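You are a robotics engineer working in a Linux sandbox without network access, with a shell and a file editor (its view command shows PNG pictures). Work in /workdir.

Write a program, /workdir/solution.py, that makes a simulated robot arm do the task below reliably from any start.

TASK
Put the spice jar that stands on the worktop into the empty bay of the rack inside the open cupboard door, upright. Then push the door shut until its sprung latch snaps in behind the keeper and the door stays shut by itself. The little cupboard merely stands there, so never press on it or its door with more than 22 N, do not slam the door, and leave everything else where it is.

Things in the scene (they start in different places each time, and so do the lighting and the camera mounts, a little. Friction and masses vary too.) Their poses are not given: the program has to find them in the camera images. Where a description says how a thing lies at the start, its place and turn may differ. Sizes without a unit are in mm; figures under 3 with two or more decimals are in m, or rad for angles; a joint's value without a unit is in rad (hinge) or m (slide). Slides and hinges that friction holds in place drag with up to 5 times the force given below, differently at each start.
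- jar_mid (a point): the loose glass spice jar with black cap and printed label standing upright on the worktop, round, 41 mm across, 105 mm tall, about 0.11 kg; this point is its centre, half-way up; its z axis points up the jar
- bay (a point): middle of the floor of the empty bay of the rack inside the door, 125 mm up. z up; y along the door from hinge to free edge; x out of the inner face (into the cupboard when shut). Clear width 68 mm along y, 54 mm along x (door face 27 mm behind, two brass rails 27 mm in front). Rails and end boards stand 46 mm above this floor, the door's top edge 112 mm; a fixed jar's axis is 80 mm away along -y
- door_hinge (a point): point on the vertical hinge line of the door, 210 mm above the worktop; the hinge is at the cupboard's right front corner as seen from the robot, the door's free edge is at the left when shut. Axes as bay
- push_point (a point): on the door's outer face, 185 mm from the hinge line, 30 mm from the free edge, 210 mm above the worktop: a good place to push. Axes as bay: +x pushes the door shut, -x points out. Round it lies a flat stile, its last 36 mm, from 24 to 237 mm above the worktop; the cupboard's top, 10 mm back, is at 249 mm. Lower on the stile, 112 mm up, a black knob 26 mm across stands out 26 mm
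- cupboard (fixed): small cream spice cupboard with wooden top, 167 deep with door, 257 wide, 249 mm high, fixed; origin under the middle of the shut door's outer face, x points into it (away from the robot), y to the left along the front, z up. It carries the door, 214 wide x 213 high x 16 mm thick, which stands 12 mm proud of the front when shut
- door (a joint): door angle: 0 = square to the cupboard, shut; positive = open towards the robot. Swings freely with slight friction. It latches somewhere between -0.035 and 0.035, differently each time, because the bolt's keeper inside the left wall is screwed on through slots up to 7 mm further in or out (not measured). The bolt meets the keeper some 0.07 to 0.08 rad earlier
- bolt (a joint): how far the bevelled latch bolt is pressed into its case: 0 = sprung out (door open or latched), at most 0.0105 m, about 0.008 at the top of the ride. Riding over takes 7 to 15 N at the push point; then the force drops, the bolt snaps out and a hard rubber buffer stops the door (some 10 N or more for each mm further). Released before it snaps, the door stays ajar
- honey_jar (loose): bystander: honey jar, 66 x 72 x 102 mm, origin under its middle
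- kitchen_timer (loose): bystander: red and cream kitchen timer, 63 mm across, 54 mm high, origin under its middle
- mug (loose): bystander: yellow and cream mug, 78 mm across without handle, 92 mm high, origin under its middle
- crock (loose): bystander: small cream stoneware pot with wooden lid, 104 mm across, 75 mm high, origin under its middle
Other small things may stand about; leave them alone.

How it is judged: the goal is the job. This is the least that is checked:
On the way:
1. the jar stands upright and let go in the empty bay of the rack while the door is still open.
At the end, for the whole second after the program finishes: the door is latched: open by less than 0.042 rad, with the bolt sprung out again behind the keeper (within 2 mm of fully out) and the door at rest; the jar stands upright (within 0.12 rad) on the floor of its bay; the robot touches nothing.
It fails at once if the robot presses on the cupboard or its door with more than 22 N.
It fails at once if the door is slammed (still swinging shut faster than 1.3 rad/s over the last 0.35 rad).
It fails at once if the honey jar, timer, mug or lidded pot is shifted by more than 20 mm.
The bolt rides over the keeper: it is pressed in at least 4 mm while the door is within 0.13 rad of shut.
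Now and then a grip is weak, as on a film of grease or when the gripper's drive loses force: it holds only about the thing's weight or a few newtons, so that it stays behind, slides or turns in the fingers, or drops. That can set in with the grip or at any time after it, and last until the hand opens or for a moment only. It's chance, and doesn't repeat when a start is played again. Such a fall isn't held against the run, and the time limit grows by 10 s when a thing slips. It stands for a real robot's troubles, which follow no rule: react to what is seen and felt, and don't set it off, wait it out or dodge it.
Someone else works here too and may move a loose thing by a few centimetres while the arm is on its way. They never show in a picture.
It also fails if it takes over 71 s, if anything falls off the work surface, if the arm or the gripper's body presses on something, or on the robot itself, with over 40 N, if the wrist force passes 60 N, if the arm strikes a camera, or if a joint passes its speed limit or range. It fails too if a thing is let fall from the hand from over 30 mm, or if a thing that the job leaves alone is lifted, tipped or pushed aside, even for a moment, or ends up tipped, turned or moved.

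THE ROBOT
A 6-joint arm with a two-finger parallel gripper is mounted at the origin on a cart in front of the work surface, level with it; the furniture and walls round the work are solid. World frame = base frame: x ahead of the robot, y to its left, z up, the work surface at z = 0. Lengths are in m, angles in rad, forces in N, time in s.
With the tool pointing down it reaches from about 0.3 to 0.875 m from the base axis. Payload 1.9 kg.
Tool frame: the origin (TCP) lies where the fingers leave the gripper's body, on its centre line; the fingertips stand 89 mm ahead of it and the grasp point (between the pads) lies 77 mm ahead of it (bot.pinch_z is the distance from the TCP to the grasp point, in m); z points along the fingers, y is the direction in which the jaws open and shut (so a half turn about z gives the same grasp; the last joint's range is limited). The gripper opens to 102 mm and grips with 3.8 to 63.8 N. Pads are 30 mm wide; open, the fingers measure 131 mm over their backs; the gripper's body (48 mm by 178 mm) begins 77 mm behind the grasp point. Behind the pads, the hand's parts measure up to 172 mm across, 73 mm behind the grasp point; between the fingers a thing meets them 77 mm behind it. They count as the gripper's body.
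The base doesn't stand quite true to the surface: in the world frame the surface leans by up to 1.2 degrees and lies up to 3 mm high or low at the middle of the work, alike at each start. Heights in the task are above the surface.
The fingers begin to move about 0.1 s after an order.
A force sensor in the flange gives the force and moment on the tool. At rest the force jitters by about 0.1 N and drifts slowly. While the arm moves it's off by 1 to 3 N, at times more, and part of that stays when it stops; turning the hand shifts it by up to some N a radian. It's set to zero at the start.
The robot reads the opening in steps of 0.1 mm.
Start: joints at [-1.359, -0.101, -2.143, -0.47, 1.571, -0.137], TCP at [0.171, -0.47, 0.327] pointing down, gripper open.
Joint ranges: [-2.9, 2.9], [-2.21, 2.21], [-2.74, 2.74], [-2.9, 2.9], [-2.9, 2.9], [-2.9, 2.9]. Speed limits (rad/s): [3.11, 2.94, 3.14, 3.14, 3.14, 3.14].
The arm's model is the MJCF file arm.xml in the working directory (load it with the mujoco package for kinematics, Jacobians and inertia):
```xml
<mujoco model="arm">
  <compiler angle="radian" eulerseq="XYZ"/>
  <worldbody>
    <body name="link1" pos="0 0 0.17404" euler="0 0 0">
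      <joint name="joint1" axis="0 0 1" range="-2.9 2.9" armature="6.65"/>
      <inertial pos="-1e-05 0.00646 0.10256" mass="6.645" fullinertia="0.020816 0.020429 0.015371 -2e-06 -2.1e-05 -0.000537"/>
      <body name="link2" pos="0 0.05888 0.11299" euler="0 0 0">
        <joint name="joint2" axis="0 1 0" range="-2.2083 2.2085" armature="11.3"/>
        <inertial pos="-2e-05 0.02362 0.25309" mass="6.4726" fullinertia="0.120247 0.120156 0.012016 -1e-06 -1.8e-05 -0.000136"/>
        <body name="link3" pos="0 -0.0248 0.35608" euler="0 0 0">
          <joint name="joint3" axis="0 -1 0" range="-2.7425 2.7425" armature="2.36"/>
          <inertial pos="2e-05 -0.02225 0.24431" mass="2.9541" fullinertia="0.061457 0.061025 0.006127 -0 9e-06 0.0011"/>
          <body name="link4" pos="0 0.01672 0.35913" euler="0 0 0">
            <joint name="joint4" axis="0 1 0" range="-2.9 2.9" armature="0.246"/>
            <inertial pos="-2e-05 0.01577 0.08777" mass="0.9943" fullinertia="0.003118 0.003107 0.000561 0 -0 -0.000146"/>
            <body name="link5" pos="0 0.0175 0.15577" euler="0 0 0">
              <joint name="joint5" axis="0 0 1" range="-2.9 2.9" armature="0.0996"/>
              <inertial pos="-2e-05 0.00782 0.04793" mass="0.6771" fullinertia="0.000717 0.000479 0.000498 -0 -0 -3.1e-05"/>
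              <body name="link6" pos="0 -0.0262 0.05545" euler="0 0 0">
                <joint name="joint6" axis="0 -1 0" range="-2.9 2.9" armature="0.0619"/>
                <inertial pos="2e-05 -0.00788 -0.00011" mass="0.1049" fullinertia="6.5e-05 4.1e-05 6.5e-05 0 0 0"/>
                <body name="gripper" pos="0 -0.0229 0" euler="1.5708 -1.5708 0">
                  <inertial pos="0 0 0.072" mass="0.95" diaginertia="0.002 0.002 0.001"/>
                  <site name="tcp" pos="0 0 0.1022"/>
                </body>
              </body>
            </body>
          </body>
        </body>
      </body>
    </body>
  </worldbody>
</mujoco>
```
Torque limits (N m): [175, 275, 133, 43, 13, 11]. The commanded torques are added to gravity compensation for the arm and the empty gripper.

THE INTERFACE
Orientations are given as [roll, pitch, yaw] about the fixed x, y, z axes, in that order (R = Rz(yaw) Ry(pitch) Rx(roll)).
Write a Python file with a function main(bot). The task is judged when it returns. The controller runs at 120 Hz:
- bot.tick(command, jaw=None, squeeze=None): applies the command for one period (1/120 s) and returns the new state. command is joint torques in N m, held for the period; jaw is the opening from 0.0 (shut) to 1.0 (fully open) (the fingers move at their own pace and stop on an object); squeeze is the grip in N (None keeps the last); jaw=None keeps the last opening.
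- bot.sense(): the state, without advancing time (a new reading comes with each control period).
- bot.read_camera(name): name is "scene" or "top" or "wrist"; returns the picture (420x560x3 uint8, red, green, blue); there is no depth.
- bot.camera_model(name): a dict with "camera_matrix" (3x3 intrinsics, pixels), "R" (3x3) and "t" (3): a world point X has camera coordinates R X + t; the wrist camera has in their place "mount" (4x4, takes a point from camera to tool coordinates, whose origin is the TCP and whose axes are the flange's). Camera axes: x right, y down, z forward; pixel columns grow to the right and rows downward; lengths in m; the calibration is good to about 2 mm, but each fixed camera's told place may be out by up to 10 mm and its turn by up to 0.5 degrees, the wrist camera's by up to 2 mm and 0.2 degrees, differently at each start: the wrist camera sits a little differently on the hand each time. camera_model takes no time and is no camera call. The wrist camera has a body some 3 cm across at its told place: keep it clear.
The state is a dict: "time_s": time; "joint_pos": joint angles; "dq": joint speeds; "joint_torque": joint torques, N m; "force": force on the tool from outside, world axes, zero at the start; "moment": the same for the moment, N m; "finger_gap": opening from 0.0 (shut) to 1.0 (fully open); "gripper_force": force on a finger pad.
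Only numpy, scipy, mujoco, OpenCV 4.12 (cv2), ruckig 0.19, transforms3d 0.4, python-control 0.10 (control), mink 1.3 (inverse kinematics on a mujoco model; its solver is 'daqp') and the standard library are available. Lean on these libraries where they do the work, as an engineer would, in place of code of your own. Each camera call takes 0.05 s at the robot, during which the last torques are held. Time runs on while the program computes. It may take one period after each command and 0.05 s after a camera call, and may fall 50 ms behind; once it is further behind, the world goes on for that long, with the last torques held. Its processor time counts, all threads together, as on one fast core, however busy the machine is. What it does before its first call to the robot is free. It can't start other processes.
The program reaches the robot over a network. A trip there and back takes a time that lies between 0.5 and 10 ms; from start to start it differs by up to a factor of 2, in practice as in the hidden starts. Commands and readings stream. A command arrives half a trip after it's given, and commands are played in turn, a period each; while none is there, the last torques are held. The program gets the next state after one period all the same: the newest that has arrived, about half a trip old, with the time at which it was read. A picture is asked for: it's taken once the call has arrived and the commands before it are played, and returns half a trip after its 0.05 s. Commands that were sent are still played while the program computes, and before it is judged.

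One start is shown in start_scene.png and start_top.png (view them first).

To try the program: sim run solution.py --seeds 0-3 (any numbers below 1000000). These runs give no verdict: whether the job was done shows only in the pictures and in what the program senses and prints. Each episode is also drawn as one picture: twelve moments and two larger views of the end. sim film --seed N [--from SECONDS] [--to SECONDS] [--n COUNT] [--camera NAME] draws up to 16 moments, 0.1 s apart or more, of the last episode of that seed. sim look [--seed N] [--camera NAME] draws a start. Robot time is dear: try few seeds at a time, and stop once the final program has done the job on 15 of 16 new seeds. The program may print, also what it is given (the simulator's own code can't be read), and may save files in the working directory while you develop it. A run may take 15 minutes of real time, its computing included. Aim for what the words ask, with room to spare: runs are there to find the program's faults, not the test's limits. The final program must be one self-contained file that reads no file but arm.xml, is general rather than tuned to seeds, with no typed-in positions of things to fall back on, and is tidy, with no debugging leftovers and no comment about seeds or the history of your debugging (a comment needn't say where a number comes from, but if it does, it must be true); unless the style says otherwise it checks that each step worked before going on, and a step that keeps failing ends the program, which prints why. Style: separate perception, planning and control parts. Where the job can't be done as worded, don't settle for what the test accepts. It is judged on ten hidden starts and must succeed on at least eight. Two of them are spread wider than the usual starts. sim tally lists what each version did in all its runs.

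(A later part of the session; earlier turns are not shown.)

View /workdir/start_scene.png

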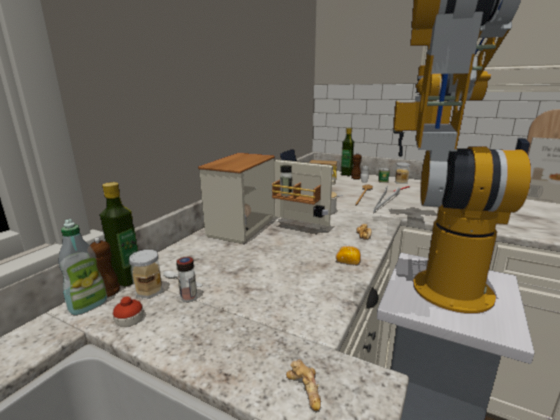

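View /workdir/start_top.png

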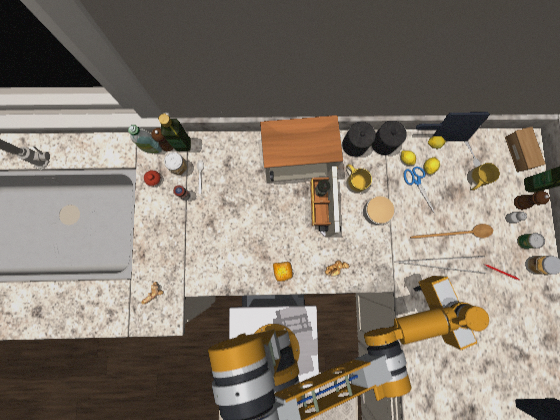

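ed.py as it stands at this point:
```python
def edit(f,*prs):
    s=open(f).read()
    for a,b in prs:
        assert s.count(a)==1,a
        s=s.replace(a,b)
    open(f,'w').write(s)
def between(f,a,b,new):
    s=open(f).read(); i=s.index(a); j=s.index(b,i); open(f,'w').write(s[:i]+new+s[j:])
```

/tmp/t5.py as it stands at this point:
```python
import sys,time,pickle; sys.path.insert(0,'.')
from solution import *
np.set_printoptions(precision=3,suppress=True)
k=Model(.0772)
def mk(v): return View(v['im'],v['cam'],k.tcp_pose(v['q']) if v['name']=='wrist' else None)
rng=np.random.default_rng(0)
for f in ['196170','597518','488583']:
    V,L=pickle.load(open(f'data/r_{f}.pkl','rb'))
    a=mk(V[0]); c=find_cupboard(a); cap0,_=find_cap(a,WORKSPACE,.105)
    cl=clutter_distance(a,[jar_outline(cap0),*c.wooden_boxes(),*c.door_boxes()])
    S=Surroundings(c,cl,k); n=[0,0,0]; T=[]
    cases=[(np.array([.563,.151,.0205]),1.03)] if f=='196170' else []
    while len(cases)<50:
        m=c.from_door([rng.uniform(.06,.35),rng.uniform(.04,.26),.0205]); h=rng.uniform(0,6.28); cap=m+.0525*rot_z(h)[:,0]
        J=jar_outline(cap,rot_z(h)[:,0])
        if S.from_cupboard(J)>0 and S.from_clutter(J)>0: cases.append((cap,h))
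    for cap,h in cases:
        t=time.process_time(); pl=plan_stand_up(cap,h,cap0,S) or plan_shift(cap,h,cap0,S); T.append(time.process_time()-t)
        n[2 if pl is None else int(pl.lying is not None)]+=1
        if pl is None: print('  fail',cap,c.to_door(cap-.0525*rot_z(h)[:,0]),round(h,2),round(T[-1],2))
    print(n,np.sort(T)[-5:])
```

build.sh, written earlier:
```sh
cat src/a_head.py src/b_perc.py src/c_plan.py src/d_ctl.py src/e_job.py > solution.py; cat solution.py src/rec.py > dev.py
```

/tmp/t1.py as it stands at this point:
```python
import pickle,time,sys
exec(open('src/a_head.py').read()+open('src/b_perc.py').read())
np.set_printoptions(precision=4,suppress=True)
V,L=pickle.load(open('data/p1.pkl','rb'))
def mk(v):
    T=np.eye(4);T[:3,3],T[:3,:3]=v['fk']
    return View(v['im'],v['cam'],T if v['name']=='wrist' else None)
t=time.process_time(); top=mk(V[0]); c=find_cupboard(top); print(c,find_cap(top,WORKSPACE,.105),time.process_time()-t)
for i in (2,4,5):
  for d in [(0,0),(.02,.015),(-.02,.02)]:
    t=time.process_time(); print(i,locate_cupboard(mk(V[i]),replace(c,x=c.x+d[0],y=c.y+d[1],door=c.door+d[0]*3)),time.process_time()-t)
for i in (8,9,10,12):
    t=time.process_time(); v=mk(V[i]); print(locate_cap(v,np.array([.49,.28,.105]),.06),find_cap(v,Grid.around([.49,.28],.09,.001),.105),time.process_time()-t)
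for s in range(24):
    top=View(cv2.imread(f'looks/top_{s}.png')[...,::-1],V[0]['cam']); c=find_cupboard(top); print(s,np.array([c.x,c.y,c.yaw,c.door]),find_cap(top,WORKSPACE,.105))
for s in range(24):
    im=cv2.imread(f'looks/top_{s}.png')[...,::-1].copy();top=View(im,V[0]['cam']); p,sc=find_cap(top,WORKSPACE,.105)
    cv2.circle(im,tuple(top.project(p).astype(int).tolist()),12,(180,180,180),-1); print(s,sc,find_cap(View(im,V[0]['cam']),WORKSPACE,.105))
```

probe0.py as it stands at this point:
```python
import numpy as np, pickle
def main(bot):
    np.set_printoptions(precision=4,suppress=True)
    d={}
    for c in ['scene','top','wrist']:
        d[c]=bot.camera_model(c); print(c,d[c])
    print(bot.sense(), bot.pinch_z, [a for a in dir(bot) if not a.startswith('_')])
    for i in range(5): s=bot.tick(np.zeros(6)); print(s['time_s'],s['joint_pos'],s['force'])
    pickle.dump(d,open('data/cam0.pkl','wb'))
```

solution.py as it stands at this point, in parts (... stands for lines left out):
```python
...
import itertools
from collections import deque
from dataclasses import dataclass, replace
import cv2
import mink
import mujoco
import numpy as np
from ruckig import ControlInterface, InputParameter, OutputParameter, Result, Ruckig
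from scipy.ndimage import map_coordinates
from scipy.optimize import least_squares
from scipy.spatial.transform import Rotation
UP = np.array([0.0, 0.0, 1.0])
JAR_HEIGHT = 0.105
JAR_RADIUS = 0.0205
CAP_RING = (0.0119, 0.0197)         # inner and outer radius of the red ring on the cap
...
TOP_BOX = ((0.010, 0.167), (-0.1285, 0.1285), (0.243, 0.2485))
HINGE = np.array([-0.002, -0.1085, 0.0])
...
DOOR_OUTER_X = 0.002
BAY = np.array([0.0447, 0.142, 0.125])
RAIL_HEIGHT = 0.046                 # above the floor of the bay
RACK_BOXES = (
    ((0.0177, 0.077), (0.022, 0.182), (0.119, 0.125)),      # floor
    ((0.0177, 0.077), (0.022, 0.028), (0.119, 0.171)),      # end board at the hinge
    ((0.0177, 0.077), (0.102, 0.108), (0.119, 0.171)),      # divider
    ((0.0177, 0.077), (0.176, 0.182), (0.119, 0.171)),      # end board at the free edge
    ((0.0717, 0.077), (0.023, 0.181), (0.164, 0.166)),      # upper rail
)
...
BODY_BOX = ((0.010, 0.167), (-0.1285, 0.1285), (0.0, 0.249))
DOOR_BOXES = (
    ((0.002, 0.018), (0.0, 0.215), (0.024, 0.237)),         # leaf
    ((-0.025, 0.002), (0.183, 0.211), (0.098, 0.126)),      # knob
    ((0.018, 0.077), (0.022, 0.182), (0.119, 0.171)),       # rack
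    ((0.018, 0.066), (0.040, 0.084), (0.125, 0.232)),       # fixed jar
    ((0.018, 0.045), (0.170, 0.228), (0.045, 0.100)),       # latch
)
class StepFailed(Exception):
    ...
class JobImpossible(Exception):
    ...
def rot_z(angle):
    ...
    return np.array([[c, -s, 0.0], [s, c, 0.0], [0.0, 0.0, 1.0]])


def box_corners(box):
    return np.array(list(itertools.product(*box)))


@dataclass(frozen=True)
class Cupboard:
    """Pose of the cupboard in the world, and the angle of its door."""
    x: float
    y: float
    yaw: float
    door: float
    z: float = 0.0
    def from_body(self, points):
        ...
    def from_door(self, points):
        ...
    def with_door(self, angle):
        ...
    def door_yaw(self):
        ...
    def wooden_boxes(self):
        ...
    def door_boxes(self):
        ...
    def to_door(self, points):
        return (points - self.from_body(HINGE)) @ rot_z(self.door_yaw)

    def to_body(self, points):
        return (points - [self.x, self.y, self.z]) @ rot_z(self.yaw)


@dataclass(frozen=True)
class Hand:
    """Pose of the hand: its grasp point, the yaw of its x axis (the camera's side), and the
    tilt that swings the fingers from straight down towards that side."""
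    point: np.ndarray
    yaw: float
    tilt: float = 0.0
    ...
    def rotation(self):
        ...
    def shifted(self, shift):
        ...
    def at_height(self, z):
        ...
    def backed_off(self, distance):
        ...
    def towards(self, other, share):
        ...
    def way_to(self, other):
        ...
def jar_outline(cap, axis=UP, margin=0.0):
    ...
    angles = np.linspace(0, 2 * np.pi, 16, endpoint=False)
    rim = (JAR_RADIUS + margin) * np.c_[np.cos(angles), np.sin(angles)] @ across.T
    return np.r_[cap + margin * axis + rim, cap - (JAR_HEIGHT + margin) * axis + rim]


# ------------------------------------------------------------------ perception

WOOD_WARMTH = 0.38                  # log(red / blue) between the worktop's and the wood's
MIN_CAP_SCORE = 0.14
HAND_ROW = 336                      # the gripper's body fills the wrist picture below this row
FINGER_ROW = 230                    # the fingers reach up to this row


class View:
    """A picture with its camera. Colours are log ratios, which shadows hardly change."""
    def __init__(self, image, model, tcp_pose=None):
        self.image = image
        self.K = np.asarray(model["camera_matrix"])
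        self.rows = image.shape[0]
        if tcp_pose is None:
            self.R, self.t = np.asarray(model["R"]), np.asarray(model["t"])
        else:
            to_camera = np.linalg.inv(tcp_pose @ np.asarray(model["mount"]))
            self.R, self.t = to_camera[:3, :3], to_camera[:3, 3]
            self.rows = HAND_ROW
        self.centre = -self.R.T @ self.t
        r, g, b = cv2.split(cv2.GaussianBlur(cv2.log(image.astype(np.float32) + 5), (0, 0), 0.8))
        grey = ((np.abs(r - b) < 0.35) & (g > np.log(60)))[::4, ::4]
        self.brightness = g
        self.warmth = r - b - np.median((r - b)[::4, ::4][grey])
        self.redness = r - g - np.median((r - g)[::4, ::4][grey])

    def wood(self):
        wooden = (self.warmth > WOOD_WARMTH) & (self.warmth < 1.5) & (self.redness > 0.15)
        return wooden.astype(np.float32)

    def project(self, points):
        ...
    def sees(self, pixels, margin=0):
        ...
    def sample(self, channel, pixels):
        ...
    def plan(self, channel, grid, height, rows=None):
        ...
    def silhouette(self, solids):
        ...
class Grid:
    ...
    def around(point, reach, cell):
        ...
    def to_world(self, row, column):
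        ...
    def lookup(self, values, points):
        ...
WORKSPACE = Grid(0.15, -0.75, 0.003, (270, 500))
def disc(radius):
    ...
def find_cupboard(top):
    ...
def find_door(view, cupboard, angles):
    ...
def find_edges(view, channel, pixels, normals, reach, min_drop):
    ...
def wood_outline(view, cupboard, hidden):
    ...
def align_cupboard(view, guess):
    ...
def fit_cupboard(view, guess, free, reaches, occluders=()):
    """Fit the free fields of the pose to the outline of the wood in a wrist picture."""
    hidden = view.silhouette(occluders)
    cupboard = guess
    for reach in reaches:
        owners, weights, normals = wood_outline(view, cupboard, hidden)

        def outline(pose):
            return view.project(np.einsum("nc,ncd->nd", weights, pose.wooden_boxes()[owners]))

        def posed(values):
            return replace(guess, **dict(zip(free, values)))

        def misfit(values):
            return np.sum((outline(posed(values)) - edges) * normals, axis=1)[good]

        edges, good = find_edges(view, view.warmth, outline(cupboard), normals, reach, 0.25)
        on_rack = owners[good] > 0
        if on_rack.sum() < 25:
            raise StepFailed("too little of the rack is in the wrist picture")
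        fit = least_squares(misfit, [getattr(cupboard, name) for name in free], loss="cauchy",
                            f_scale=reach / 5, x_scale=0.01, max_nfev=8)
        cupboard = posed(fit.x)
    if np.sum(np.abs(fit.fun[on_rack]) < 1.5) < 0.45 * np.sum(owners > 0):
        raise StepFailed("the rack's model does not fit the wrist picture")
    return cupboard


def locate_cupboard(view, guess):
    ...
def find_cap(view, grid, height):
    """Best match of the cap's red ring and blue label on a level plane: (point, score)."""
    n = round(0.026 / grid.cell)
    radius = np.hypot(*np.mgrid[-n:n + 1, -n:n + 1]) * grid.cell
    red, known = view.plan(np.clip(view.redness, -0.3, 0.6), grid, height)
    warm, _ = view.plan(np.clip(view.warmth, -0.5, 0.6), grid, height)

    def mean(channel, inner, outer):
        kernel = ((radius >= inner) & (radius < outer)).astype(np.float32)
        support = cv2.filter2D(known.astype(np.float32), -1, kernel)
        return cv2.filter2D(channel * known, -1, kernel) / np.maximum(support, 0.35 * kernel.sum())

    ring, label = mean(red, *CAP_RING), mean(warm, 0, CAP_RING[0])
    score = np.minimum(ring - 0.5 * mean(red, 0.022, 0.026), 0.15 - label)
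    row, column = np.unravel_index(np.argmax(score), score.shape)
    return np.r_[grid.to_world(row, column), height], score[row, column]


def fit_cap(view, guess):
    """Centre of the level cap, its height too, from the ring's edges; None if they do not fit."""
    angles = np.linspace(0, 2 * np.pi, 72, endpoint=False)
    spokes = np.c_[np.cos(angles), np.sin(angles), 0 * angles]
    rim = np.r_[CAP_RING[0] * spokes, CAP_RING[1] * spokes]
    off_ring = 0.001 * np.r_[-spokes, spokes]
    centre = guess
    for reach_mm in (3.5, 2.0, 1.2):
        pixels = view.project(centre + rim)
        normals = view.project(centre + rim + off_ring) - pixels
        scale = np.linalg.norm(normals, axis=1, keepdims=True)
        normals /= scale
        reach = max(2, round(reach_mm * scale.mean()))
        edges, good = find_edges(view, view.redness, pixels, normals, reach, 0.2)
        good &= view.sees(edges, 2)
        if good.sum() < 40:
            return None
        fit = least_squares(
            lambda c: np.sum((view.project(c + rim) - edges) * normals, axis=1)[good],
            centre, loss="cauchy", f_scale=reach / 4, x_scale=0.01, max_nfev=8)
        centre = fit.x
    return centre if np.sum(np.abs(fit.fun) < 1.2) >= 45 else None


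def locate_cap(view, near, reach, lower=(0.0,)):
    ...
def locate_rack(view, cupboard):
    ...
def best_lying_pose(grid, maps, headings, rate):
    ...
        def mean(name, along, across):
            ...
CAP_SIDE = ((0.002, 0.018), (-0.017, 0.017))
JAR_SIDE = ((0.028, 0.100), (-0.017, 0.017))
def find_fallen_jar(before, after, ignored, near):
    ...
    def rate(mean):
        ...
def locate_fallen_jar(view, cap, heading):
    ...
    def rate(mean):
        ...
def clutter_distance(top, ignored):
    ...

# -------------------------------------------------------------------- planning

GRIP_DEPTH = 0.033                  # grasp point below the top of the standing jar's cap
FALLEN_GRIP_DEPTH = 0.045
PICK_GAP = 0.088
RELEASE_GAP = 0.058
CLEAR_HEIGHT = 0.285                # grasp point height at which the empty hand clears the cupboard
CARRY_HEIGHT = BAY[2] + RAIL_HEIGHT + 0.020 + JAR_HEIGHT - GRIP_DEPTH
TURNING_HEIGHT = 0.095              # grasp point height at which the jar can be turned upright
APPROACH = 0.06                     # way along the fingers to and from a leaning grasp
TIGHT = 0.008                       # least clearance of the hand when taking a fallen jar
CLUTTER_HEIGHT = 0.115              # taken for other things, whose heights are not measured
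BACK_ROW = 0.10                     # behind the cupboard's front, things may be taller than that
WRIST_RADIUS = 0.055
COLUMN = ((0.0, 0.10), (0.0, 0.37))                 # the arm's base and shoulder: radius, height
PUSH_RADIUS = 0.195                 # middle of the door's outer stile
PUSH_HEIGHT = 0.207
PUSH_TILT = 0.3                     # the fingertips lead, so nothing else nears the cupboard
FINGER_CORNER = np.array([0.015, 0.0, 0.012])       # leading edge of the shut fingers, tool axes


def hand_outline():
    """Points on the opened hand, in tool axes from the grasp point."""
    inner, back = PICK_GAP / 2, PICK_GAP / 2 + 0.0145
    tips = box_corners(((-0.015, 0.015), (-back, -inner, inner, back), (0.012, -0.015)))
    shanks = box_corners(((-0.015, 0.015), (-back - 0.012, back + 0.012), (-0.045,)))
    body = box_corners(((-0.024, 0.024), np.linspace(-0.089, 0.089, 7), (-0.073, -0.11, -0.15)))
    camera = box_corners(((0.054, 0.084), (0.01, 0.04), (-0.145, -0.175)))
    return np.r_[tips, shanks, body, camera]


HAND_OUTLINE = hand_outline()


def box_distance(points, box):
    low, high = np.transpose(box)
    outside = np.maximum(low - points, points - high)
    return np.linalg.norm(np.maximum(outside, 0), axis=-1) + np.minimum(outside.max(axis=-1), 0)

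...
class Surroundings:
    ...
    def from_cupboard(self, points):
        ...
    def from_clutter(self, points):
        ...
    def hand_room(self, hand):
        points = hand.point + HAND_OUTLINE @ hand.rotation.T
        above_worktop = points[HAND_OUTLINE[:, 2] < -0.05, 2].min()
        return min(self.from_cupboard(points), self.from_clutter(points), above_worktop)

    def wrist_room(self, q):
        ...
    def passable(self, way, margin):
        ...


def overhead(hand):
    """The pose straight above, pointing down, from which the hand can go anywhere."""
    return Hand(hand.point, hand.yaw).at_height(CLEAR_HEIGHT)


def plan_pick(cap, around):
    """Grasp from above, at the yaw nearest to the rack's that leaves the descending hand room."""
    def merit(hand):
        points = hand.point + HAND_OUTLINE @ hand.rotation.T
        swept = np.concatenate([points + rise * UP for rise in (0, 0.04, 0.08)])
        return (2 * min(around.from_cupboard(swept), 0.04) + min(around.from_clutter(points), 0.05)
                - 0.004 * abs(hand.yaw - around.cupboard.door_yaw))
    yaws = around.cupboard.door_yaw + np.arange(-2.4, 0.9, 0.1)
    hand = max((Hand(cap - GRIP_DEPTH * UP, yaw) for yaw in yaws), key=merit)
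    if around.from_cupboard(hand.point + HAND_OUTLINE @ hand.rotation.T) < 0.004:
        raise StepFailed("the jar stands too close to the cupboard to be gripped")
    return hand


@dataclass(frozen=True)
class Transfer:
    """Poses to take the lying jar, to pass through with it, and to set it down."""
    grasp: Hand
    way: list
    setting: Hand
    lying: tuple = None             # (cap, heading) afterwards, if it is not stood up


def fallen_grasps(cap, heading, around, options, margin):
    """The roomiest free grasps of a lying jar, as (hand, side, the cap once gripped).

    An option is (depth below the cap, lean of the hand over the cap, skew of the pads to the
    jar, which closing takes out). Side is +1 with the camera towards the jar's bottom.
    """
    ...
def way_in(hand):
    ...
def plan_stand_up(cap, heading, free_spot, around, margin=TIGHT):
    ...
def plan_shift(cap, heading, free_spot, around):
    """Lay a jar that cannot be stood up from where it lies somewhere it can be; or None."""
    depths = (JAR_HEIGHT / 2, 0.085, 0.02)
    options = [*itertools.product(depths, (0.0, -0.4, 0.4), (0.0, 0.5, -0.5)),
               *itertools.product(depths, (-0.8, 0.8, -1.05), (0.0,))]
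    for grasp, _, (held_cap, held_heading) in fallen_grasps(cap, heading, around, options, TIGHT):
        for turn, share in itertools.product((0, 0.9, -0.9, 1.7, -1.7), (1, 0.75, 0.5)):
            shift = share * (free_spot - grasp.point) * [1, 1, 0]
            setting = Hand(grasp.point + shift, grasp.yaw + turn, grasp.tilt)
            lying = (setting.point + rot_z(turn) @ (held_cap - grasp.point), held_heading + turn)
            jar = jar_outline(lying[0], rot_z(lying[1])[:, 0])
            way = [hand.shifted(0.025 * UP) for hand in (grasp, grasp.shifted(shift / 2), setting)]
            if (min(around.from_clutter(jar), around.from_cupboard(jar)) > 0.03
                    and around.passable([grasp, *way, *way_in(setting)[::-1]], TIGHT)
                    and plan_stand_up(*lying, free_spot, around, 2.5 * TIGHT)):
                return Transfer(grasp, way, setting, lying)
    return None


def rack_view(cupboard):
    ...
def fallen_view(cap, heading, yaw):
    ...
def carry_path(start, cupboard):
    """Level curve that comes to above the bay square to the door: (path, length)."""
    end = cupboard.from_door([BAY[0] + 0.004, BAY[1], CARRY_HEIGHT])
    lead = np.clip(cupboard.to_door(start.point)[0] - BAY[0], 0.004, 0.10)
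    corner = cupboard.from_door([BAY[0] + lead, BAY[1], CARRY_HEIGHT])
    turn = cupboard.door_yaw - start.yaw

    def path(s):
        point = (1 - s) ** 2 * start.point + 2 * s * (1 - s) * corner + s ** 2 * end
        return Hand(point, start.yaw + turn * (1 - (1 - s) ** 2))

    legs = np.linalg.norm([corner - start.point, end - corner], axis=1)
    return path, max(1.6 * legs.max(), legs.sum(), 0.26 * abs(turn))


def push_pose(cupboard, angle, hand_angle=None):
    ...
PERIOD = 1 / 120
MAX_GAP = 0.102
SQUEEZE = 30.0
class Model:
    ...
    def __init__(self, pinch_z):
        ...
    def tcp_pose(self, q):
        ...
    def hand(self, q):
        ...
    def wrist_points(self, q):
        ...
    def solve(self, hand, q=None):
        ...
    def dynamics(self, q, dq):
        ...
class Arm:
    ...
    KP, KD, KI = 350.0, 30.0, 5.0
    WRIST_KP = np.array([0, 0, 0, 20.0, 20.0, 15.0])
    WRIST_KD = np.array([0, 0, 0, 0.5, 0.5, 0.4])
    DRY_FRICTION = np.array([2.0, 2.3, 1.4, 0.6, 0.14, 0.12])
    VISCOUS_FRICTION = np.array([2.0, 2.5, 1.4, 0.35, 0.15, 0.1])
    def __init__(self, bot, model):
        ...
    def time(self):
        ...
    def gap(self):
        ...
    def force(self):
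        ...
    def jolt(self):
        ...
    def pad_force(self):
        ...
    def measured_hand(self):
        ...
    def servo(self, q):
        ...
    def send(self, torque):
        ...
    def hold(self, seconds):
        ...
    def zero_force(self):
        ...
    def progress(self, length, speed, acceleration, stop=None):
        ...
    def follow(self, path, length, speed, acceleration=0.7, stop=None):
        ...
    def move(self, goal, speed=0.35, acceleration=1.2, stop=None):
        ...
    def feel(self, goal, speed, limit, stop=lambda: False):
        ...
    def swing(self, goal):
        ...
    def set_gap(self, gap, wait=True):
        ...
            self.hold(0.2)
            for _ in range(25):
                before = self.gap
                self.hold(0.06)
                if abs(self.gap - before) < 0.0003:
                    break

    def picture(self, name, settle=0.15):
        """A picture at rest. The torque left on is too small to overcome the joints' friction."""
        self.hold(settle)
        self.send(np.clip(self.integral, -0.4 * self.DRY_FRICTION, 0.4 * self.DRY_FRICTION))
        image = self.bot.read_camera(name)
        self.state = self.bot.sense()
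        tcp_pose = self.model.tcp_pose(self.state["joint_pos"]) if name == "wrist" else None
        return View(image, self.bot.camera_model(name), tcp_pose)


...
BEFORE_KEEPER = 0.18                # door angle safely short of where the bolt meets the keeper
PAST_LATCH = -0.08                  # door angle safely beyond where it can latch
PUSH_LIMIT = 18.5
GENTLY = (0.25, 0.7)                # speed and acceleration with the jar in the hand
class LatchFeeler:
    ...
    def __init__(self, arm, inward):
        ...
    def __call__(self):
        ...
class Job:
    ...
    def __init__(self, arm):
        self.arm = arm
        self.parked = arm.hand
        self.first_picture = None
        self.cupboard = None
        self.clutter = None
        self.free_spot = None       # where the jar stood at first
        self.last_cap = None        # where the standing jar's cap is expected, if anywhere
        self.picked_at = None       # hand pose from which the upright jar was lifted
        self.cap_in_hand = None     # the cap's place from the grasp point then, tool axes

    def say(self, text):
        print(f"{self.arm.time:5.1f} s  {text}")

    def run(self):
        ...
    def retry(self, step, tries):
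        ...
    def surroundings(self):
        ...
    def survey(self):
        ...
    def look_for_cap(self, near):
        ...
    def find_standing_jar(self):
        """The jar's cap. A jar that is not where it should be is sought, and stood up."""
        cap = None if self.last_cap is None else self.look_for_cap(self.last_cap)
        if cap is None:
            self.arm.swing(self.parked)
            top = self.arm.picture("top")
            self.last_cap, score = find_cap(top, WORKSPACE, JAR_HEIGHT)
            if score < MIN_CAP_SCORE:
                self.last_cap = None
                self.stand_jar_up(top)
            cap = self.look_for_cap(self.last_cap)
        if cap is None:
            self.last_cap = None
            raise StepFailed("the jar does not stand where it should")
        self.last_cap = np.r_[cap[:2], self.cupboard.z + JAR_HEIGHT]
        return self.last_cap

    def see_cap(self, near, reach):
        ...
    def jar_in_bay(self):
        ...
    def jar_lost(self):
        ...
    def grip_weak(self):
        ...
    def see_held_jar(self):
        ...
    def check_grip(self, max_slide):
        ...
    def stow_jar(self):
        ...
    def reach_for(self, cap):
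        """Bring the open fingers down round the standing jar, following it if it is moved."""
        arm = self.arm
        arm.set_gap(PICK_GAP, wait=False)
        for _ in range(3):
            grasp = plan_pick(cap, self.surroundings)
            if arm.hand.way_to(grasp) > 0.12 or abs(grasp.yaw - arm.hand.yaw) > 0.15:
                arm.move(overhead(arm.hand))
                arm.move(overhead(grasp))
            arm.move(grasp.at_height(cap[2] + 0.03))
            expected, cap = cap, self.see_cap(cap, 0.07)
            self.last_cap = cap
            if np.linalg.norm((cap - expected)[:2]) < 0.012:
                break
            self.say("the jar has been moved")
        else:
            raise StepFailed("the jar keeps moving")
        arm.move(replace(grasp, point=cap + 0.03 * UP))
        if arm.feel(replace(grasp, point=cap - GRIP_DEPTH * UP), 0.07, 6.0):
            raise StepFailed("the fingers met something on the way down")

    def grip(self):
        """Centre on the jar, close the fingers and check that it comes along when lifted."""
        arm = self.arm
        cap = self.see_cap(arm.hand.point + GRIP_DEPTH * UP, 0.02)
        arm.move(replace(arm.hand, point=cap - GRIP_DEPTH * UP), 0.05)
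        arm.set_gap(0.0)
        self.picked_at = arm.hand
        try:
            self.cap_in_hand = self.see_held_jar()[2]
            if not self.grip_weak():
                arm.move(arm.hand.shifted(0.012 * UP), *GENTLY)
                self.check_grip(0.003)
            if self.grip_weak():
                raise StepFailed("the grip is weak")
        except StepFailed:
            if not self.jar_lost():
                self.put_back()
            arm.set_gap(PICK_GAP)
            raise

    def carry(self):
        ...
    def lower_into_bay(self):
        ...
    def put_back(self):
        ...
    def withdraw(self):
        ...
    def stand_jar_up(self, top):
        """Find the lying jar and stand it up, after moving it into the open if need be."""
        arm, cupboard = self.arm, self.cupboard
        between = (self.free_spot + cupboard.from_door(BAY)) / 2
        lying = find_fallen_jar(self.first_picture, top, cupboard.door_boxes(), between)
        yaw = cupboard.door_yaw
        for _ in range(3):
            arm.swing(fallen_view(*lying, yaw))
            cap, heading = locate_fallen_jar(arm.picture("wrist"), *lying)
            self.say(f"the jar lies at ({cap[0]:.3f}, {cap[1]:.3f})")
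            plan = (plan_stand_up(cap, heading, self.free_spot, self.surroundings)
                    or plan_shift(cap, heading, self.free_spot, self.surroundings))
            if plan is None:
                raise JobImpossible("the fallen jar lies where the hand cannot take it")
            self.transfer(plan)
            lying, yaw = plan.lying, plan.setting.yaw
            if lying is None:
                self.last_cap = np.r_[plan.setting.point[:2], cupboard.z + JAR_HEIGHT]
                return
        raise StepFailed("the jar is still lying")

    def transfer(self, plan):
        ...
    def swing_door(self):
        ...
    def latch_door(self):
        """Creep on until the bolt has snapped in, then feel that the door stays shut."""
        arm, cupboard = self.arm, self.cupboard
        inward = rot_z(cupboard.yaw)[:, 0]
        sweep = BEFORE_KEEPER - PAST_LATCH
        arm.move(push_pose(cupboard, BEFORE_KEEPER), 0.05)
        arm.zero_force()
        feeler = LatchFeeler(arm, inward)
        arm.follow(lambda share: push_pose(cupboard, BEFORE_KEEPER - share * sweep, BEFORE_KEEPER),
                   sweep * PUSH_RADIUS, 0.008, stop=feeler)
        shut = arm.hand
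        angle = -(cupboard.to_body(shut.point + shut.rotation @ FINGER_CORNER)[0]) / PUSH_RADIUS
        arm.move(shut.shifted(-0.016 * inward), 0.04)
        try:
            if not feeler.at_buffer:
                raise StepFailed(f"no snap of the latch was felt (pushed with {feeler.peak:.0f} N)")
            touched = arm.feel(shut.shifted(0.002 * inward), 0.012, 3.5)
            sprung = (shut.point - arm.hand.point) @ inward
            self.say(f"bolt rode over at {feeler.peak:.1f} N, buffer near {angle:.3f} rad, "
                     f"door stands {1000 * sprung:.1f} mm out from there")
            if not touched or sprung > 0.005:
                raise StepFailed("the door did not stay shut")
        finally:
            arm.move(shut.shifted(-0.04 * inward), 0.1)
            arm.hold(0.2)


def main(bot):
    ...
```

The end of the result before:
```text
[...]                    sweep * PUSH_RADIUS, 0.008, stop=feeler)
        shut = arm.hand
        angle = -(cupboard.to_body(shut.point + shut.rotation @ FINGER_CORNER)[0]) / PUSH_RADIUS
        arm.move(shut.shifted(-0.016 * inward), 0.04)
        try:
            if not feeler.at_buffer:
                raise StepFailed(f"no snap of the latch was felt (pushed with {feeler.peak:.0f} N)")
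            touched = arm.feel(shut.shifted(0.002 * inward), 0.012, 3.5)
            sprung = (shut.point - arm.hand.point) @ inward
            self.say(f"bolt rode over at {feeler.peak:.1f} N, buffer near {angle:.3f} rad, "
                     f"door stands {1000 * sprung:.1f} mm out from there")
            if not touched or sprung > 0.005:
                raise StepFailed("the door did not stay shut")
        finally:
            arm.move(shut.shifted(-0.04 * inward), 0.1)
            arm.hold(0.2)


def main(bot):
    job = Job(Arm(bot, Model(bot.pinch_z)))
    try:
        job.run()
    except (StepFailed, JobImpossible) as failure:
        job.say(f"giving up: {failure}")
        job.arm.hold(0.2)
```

```bash
cd /workdir; python - <<'E'
from ed import *
edit('src/b_perc.py',("g > np.log(60)","g > np.log(40)"))
edit('src/c_plan.py',
("CLEAR_HEIGHT = 0.285 ","CLEAR_HEIGHT = 0.295 "),
("""    hand = max((Hand(cap - GRIP_DEPTH * UP, yaw) for yaw in yaws), key=merit)
    if around.from_cupboard(hand.point + HAND_OUTLINE @ hand.rotation.T) < 0.004:
        raise StepFailed("the jar stands too close to the cupboard to be gripped")
    return hand
""","""    return max((Hand(cap - GRIP_DEPTH * UP, yaw) for yaw in yaws), key=merit)
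"""),
("def hand_outline():","def open_hand_points():"),
("HAND_OUTLINE = hand_outline()\n","""HAND_POINTS = open_hand_points()


def hand_outline(hand):
    return hand.point + HAND_POINTS @ hand.rotation.T
"""),
("""        points = hand.point + HAND_OUTLINE @ hand.rotation.T
        above_worktop = points[HAND_OUTLINE""","""        points = hand_outline(hand)
        above_worktop = points[HAND_POINTS"""),
("points = hand.point + HAND_OUTLINE @ hand.rotation.T\n        swept","points = hand_outline(hand)\n        swept"),
("""    for grasp, _, (held_cap, held_heading) in fallen_grasps(cap, heading, around, options, TIGHT):
        for turn, share in itertools.product((0, 0.9, -0.9, 1.7, -1.7), (1, 0.75, 0.5)):
            shift = share * (free_spot - grasp.point) * [1, 1, 0]
""","""    from_door, from_body = rot_z(around.cupboard.door_yaw)[:, 0], -rot_z(around.cupboard.yaw)[:, 0]
    spots = (free_spot, (free_spot + cap) / 2, free_spot + 0.06 * from_body,
             free_spot + 0.06 * (from_door + from_body))
    for grasp, _, (held_cap, held_heading) in fallen_grasps(cap, heading, around, options, TIGHT):
        for turn, spot in itertools.product((0, 0.9, -0.9, 1.7, -1.7), spots):
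            shift = (spot - grasp.point) * [1, 1, 0]
"""),
("2.5 * TIGHT","2 * TIGHT"),
('''"""Level curve that comes to above the bay square to the door: (path, length)."""''','''"""Level curve round the cupboard's corner, ending above the bay square to the door.

    Returns the path, as a function of the share done, and its length for pacing.
    """'''),
("""    turn = cupboard.door_yaw - start.yaw

""","""    turn = cupboard.door_yaw - start.yaw
    detour = max(0.0, cupboard.to_body(start.point)[0] + 0.06)
    outward = -rot_z(cupboard.yaw)[:, 0]

"""),
("""        return Hand(point, start.yaw""","""        point = point + 6 * s * (1 - s) ** 2 * detour * outward
        return Hand(point, start.yaw"""),
("max(1.6 * legs.max(), legs.sum(), 0.26 * abs(turn))","max(1.6 * legs.max() + 3 * detour, legs.sum(), 0.26 * abs(turn))"))
between('src/e_job.py',"            self.last_cap, score = find_cap(top","        self.last_cap = np.r_[cap[:2]","""            self.last_cap = None
            rough, score = find_cap(top, WORKSPACE, JAR_HEIGHT)
            cap = self.look_for_cap(rough) if score > MIN_CAP_SCORE else None
            if cap is None:
                cap = self.look_for_cap(self.stand_jar_up(top))
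        if cap is None:
            raise StepFailed("the jar has not stayed upright")
""")
edit('src/e_job.py',("self.parked = arm.hand","self.parked = overhead(arm.hand)    # out of the overhead camera's way"),
("""                self.last_cap = np.r_[plan.setting.point[:2], cupboard.z + JAR_HEIGHT]
                return
""","""                return np.r_[plan.setting.point[:2], cupboard.z + JAR_HEIGHT]
"""),
('"""Find the lying jar and stand it up, after moving it into the open if need be."""','"""Stand the lying jar up, first moving it into the open if need be; returns its cap."""'),
("""            if arm.hand.way_to(grasp) > 0.12""","""            if self.surroundings.from_cupboard(hand_outline(grasp)) < 0.004:
                raise JobImpossible("the jar stands too close to the cupboard to be gripped")
            if arm.hand.way_to(grasp) > 0.12"""),
("""        angle = -(cupboard.to_body(shut.point + shut.rotation @ FINGER_CORNER)[0]) / PUSH_RADIUS
""",""),
("""            self.say(f"bolt rode over at {feeler.peak:.1f} N, buffer near {angle:.3f} rad, "
                     f"door stands {1000 * sprung:.1f} mm out from there")""","""            self.say(f"the bolt rode over at {feeler.peak:.1f} N; let go, the door stands "
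                     f"{1000 * sprung:.1f} mm out from the buffer")"""),
("""        self.free_spot = None       # where""","""        self.free_spot = None               # where"""),
("self.last_cap = None        # where","self.last_cap = None                # where"),
("self.picked_at = None       # hand","self.picked_at = None               # hand"),
("self.cap_in_hand = None     # the","self.cap_in_hand = None             # the"))
E
sh build.sh; awk 'length>100' solution.py; python /tmp/t5.py | grep -v fail
for s in $(seq 100 199); do f=$(sim look --seed $s --camera top | awk '{print $2}'); mv $f looks/top_$s.png; done
cat > /tmp/t6.py <<'E'
import sys,time,pickle; sys.path.insert(0,'.')
from solution import *
np.set_printoptions(precision=3,suppress=True)
k=Model(.0772); cam=pickle.load(open('data/cam0.pkl','rb'))['top']; R=[]
home=overhead(k.hand(np.array([-1.359, -0.101, -2.143, -0.47, 1.571, -0.137])))
for s in list(range(24))+list(range(100,200)):
    a=View(cv2.imread(f'looks/top_{s}.png')[...,::-1],cam)
    try: c=find_cupboard(a)
    except StepFailed as e: print(s,e); continue
    cap,sc=find_cap(a,WORKSPACE,.105)
    S=Surroundings(c,clutter_distance(a,[jar_outline(cap),*c.wooden_boxes(),*c.door_boxes()]),k); g=plan_pick(cap,S)
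    path,l=carry_path(g.at_height(CARRY_HEIGHT),c); P=[path(x) for x in np.linspace(0,1,30)]
    cl=min(S.from_cupboard(np.r_[jar_outline(h.point+.033*UP),h.point+box_corners(((-.015,.015),(-.04,.04),(.012,-.03)))@h.rotation.T]) for h in P)
    ok=all(k.solve(h) is not None for h in P[::5]+[push_pose(c,x) for x in np.linspace(c.door+.09,-.08,8)]+[push_pose(c,c.door+.09).at_height(CLEAR_HEIGHT),rack_view(c),overhead(g)])
    zs=[min(k.hand(q).point[2] for q in np.linspace(k.solve(u),k.solve(v),15)) for u,v in [(home,overhead(g)),(rack_view(c),overhead(g)),(home,rack_view(c))]]
    q3=max(abs(k.solve(push_pose(c,x))[2]) for x in np.linspace(c.door+.09,0,8))
    R.append([s,c.x,c.y,c.yaw,c.door,*cap[:2],sc,S.from_cupboard(hand_outline(g)),S.from_clutter(hand_outline(g)),cl,ok,min(zs),q3])
R=np.array(R)
for i,n in enumerate('x y yaw door jx jy score cup clut carry ok z q3'.split(),1): print(n,np.sort(R[:,i])[[0,1,2,-2,-1]],R[R[:,i].argmin(),0],R[R[:,i].argmax(),0])
E
python /tmp/t6.py
```

```text
[19, 26, 5] [1.216 1.402 1.416 1.637 2.859]
[34, 11, 5] [0.221 0.227 0.232 0.252 0.377]
[12, 26, 12] [0.634 0.684 0.74  0.966 1.24 ]
177 the rack of the open door is not in the picture
x [0.534 0.559 0.564 0.654 0.659] 101.0 13.0
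y [-0.14  -0.135 -0.131  0.125  0.128] 189.0 5.0
yaw [-0.197 -0.186 -0.184  0.18   0.182] 0.0 126.0
door [1.2  1.22 1.22 1.56 1.58] 191.0 132.0
jx [0.375 0.399 0.402 0.606 0.609] 111.0 118.0
jy [0.108 0.117 0.12  0.435 0.471] 159.0 199.0
score [0.146 0.166 0.169 0.352 0.359] 190.0 155.0
cup [-0.002  0.012  0.017  0.324  0.398] 172.0 199.0
clut [0.029 0.03  0.03  0.178 0.193] 126.0 17.0
carry [0.01  0.01  0.01  0.011 0.011] 156.0 109.0
ok [1. 1. 1. 1. 1.] 0.0 0.0
z [0.295 0.295 0.295 0.295 0.295] 9.0 0.0
q3 [2.297 2.31  2.315 2.578 2.612] 189.0 101.0
```

```bash
cd /workdir; python - <<'E'
import pickle
from solution import *
cam=pickle.load(open('data/cam0.pkl','rb'))['top']; o=[]
for s in (177,190,172,101):
    im=cv2.imread(f'looks/top_{s}.png'); v=View(im[...,::-1],cam)
    a=[im,cv2.cvtColor(np.clip(v.warmth*300,0,255).astype(np.uint8),8),cv2.cvtColor(np.clip(v.redness*600,0,255).astype(np.uint8),8)]
    o.append(np.hstack([cv2.resize(x[100:270,140:380],None,fx=2.5,fy=2.5,interpolation=2) for x in a]))
cv2.imwrite('m0.png',np.vstack(o))
E
```

View /workdir/m0.png

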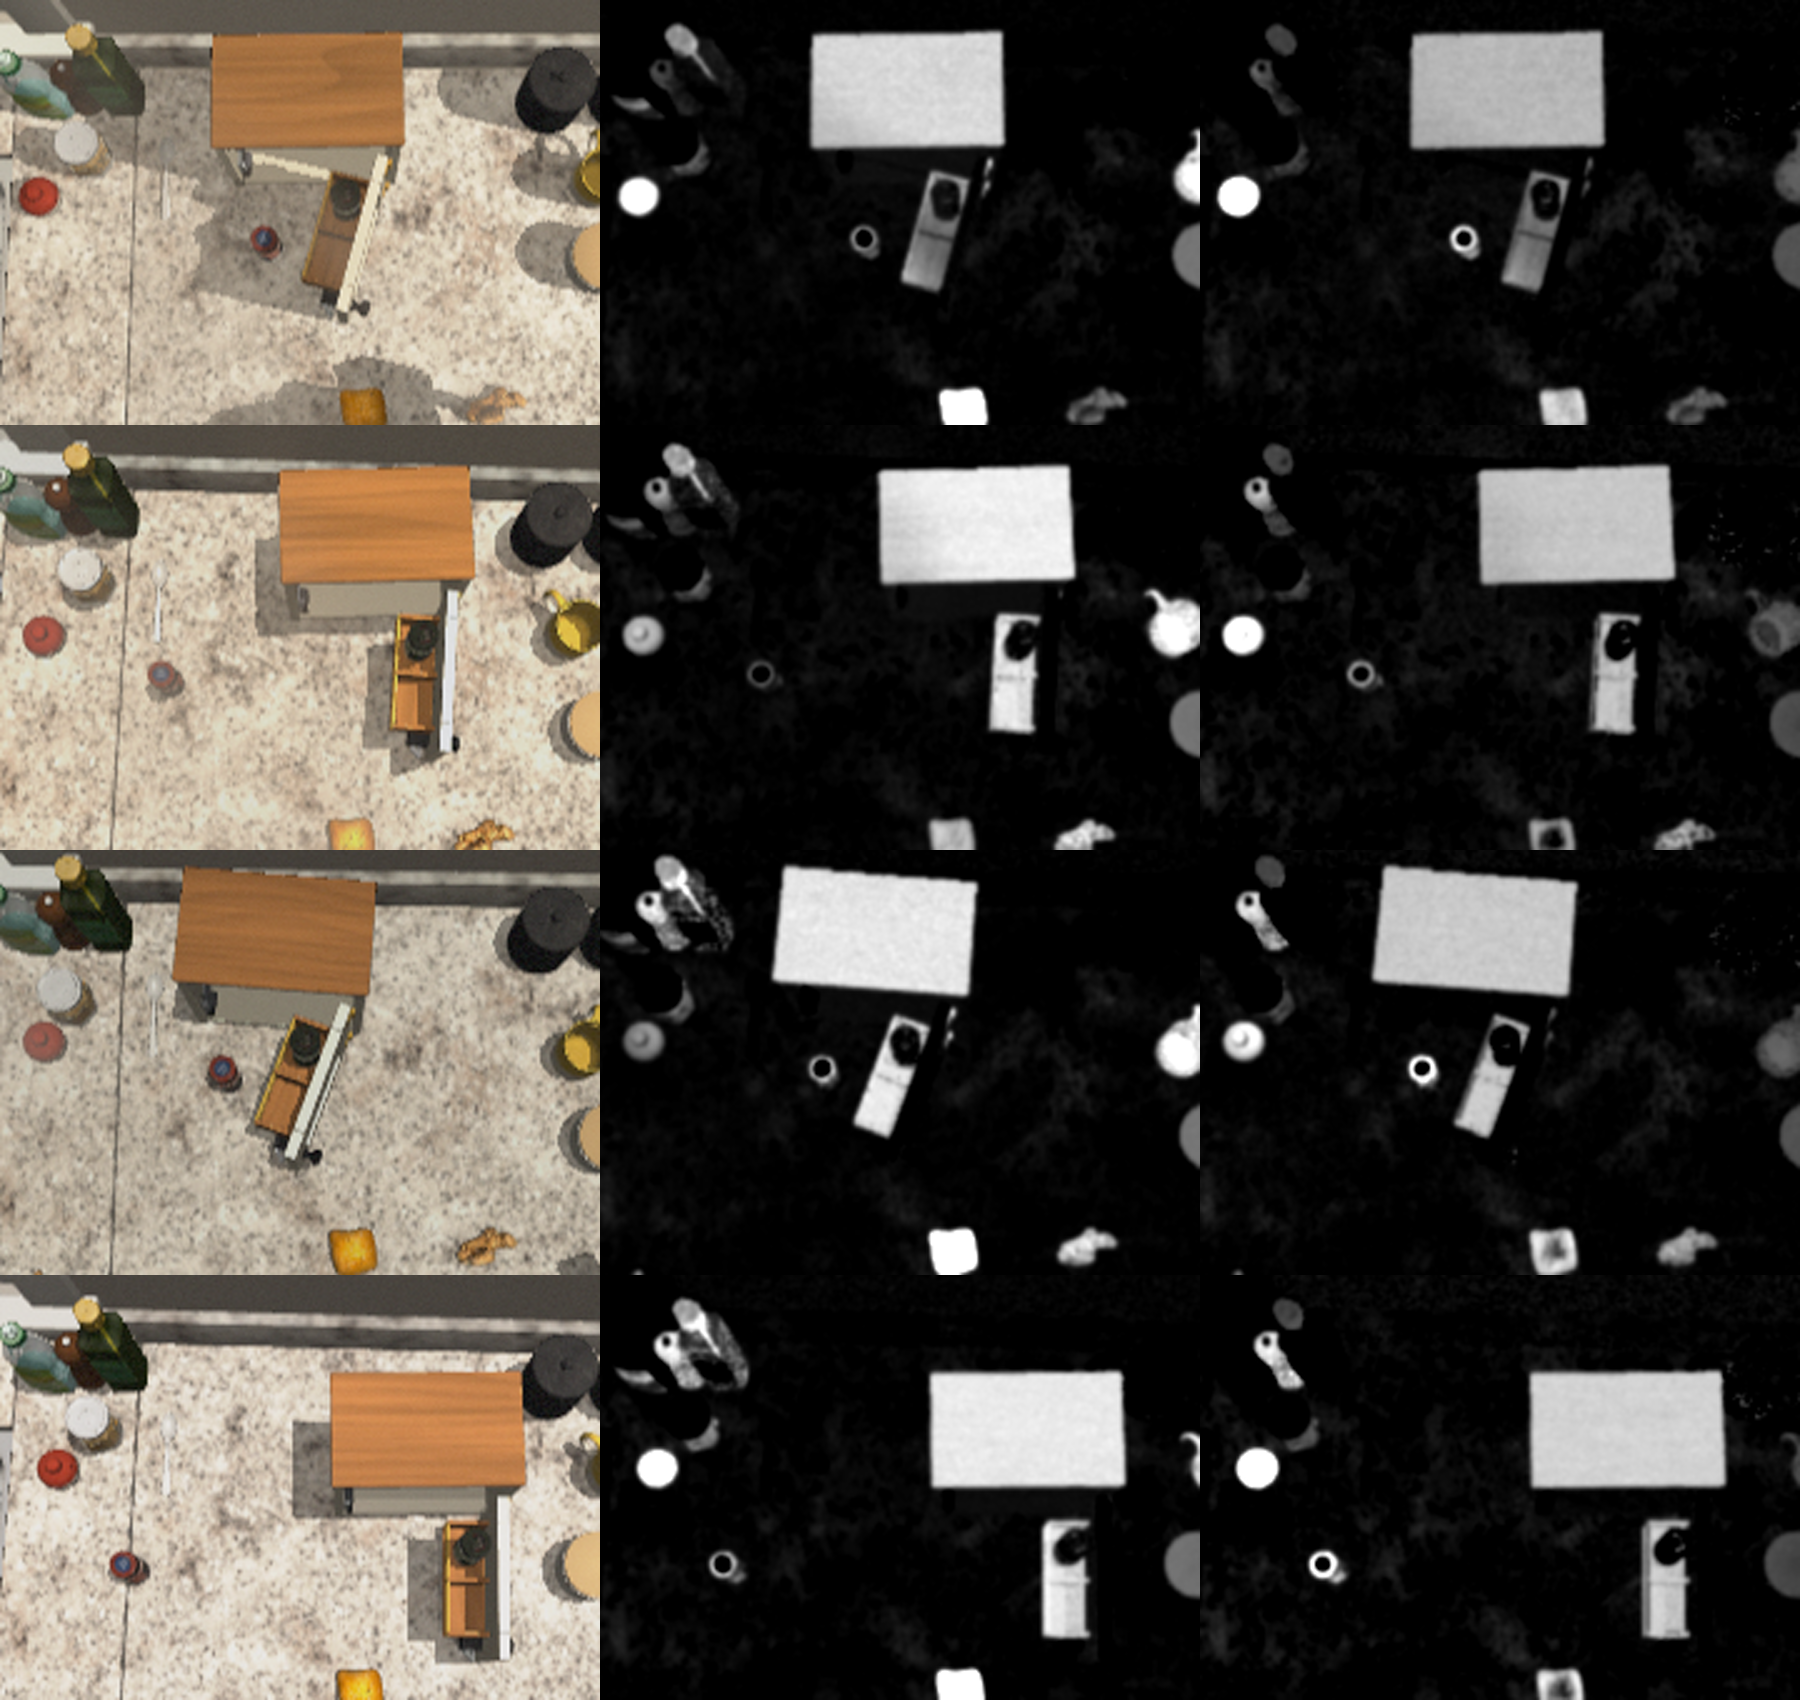

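```bash
cd /workdir; python - <<'E'
from ed import *
edit('src/b_perc.py',("WOOD_WARMTH = 0.38 ","WOOD_WARMTH = 0.25 "),("(self.redness > 0.15)","(self.redness > 0.1)"),
("normals, reach, 0.25)","normals, reach, 0.2)"),
("""    ring, label = mean(red, *CAP_RING), mean(warm, 0, CAP_RING[0])
    score = np.minimum(ring - 0.5 * mean(red, 0.022, 0.026), 0.15 - label)
""","""    ring = mean(red, *CAP_RING)
    score = np.min([ring - 0.5 * mean(red, 0.022, 0.026), ring - mean(red, 0, CAP_RING[0]),
                    0.1 - 2 * mean(warm, 0, CAP_RING[0])], axis=0)
"""),("MIN_CAP_SCORE = 0.14","MIN_CAP_SCORE = 0.10"))
edit('src/c_plan.py',("    body = box_corners(((-0.024, 0.024), np.linspace(-0.089, 0.089, 7), (-0.073, -0.11, -0.15)))\n",
"""    levels = (-0.073, -0.11, -0.15)
    sides = box_corners(((-0.024, 0.024), np.linspace(-0.089, 0.089, 19), levels))
    ends = box_corners(((-0.012, 0.0, 0.012), (-0.089, 0.089), levels))
"""),("np.r_[tips, shanks, body, camera]","np.r_[tips, shanks, sides, ends, camera]"))
between('src/c_plan.py','def plan_pick','@dataclass(frozen=True)\nclass Transfer','''def plan_pick(cap, around):
    """Grasp from above, at the yaw nearest to the rack's that leaves the descending hand room.

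    In a tight corner the hand stays off centre, and the closing fingers draw the jar out.
    """
    def from_cupboard(hand):
        points = hand_outline(hand)
        return around.from_cupboard(np.r_[points, points + 0.02 * UP])

    def merit(hand):
        return (2 * min(from_cupboard(hand), 0.04)
                + min(around.from_clutter(hand_outline(hand)), 0.05)
                - 0.004 * abs(hand.yaw - around.cupboard.door_yaw))

    yaws = around.cupboard.door_yaw + np.arange(-2.4, 0.9, 0.1)
    for offsets in ((0.0,), (-0.008, 0.008), (-0.015, 0.015)):
        hand = max((Hand(cap - GRIP_DEPTH * UP + offset * rot_z(yaw)[:, 1], yaw)
                    for yaw in yaws for offset in offsets), key=merit)
        if from_cupboard(hand) > 0.010:
            break
    return hand


''')
edit('src/e_job.py',
("""        arm.move(replace(grasp, point=cap + 0.03 * UP))
        if arm.feel(replace(grasp, point=cap - GRIP_DEPTH * UP), 0.07, 6.0):""",
"""        self.grasp_from_cap = grasp.point - expected
        grasp = grasp.shifted(cap - expected)
        arm.move(grasp.at_height(cap[2] + 0.03))
        if arm.feel(grasp, 0.07, 6.0):"""),
("""        arm.move(replace(arm.hand, point=cap - GRIP_DEPTH * UP), 0.05)
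        arm.set_gap(0.0)
""","""        arm.move(replace(arm.hand, point=cap + self.grasp_from_cap), 0.05)
        if np.linalg.norm(self.grasp_from_cap[:2]) > 0.001:
            arm.narrow_slowly(2 * JAR_RADIUS)
            self.grasp_from_cap = -GRIP_DEPTH * UP
        arm.set_gap(0.0)
"""),
("np.linalg.norm((cap - expected)[:2]) < 0.012","np.linalg.norm((cap - expected)[:2]) < 0.004"),
("        self.picked_at = None               # hand","        self.grasp_from_cap = None          # planned way from that cap to the grasp point\n        self.picked_at = None               # hand"),
("            self.say(\"the jar has been moved\")\n","            self.say(\"the jar is not quite where it was; following it\")\n"),
("        for _ in range(3):\n            grasp = plan_pick","        for _ in range(4):\n            grasp = plan_pick"))
edit('src/d_ctl.py',("    def picture(self","""    def narrow_slowly(self, gap):
        for opening in np.arange(self.gap, gap, -0.04 * PERIOD):
            self.jaw = opening / MAX_GAP
            self.hold(PERIOD)

    def picture(self"""))
edit('/tmp/t6.py',("    S=Surr","    im=a.image.copy(); cv2.circle(im,tuple(a.project(cap).astype(int).tolist()),12,(180,180,180),-1); s2=find_cap(View(im,cam),WORKSPACE,.105)[1]\n    S=Surr"),
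("min(zs),q3])","min(zs),q3,s2,np.linalg.norm((g.point-cap)[:2])])"),("z q3'","z q3 false off'"))
E
sh build.sh; awk 'length>100' solution.py; python /tmp/t6.py
cat > /tmp/t7.py <<'E'
import sys,time,pickle,glob; sys.path.insert(0,'.')
from solution import *
np.set_printoptions(precision=4,suppress=True)
k=Model(.0772)
def mk(v): return View(v['im'],v['cam'],k.tcp_pose(v['q']) if v['name']=='wrist' else None)
for f in sorted(glob.glob('data/r_*.pkl')):
    V,L=pickle.load(open(f,'rb')); W=[v for v in V if v['name']=='wrist']
    r=find_cupboard(mk(V[0])); c=locate_cupboard(mk(W[0]),r); sc=[]
    for v in W:
        g=L[np.searchsorted(L[:,0],v['t'])-1]; h=k.hand(v['q'])
        if abs(g[25]*.102-.041)<.003 and abs(h.tilt)<.05: sc.append(find_cap(mk(v),Grid.around(h.point,.045,.001),h.point[2]+.033)[1])
    try: c2,cap=locate_rack(mk(W[-1]),c); e=None if cap is None else (c2.to_door(cap)-BAY,find_cap(mk(W[-1]),Grid.around(cap,.06,.001),.23)[1])
    except StepFailed: e='-'
    print(f,np.array([c.x-r.x,c.y-r.y,c.z,c.yaw-r.yaw,c.door-r.door]),'%.2f'%min(sc),e)
E
python /tmp/t7.py
```

```text
x [0.536 0.558 0.565 0.652 0.659] 101.0 13.0
y [-0.14  -0.136 -0.13   0.126  0.128] 189.0 5.0
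yaw [-0.188 -0.185 -0.182  0.178  0.183] 0.0 1.0
door [1.14 1.22 1.22 1.56 1.56] 5.0 21.0
jx [0.375 0.399 0.402 0.606 0.609] 111.0 118.0
jy [0.108 0.117 0.12  0.435 0.471] 159.0 199.0
score [0.146 0.166 0.169 0.352 0.359] 190.0 155.0
cup [0.01  0.012 0.015 0.326 0.396] 172.0 199.0
clut [0.03  0.03  0.03  0.192 0.199] 19.0 177.0
carry [0.01  0.01  0.01  0.011 0.011] 175.0 184.0
ok [1. 1. 1. 1. 1.] 0.0 0.0
z [0.295 0.295 0.295 0.295 0.295] 9.0 0.0
q3 [2.3   2.304 2.32  2.577 2.607] 189.0 101.0
false [0.046 0.046 0.047 0.102 0.103] 116.0 107.0
off [0.    0.    0.    0.008 0.015] 0.0 172.0
data/r_010970.pkl [-0.0074 -0.0039  0.0003  0.0007 -0.0136] 0.42 (array([ 0.001 , -0.0009,  0.1064]), np.float32(0.37401912))
data/r_023632.pkl [-0.0062 -0.0013  0.0011  0.0159  0.0408] 0.42 None
data/r_135555.pkl [ 0.0015  0.0078 -0.0001  0.0062 -0.0179] 0.49 -
data/r_196170.pkl [-0.0023 -0.0007  0.0009  0.0003  0.0337] 0.11 None
data/r_313366.pkl [ 0.0117 -0.0028 -0.0024  0.0134  0.0359] 0.49 None
data/r_328310.pkl [ 0.0061 -0.0123  0.0009  0.0181 -0.0013] 0.43 None
data/r_465044.pkl [-0.008  -0.0029 -0.0012 -0.0096  0.0166] 0.51 -
data/r_488583.pkl [0.0034 0.0029 0.0004 0.0115 0.0512] 0.52 (array([0.0002, 0.0003, 0.1064]), np.float32(0.4523955))
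data/r_597518.pkl [ 0.0004  0.0012  0.0009 -0.008   0.0394] 0.53 -
data/r_755614.pkl [ 0.0007 -0.0042 -0.001   0.0153  0.0442] 0.46 (array([ 0.0007, -0.0001,  0.1049]), np.float32(0.44467297))
data/r_772206.pkl [ 0.0027 -0.0117 -0.0009 -0.0066  0.014 ] 0.43 (array([ 0.0004, -0.0002,  0.1044]), np.float32(0.36965695))
data/r_956553.pkl [-0.0006  0.0074  0.0005 -0.0122  0.0161] 0.48 (array([0.0004, 0.0007, 0.1039]), np.float32(0.44879863))
```

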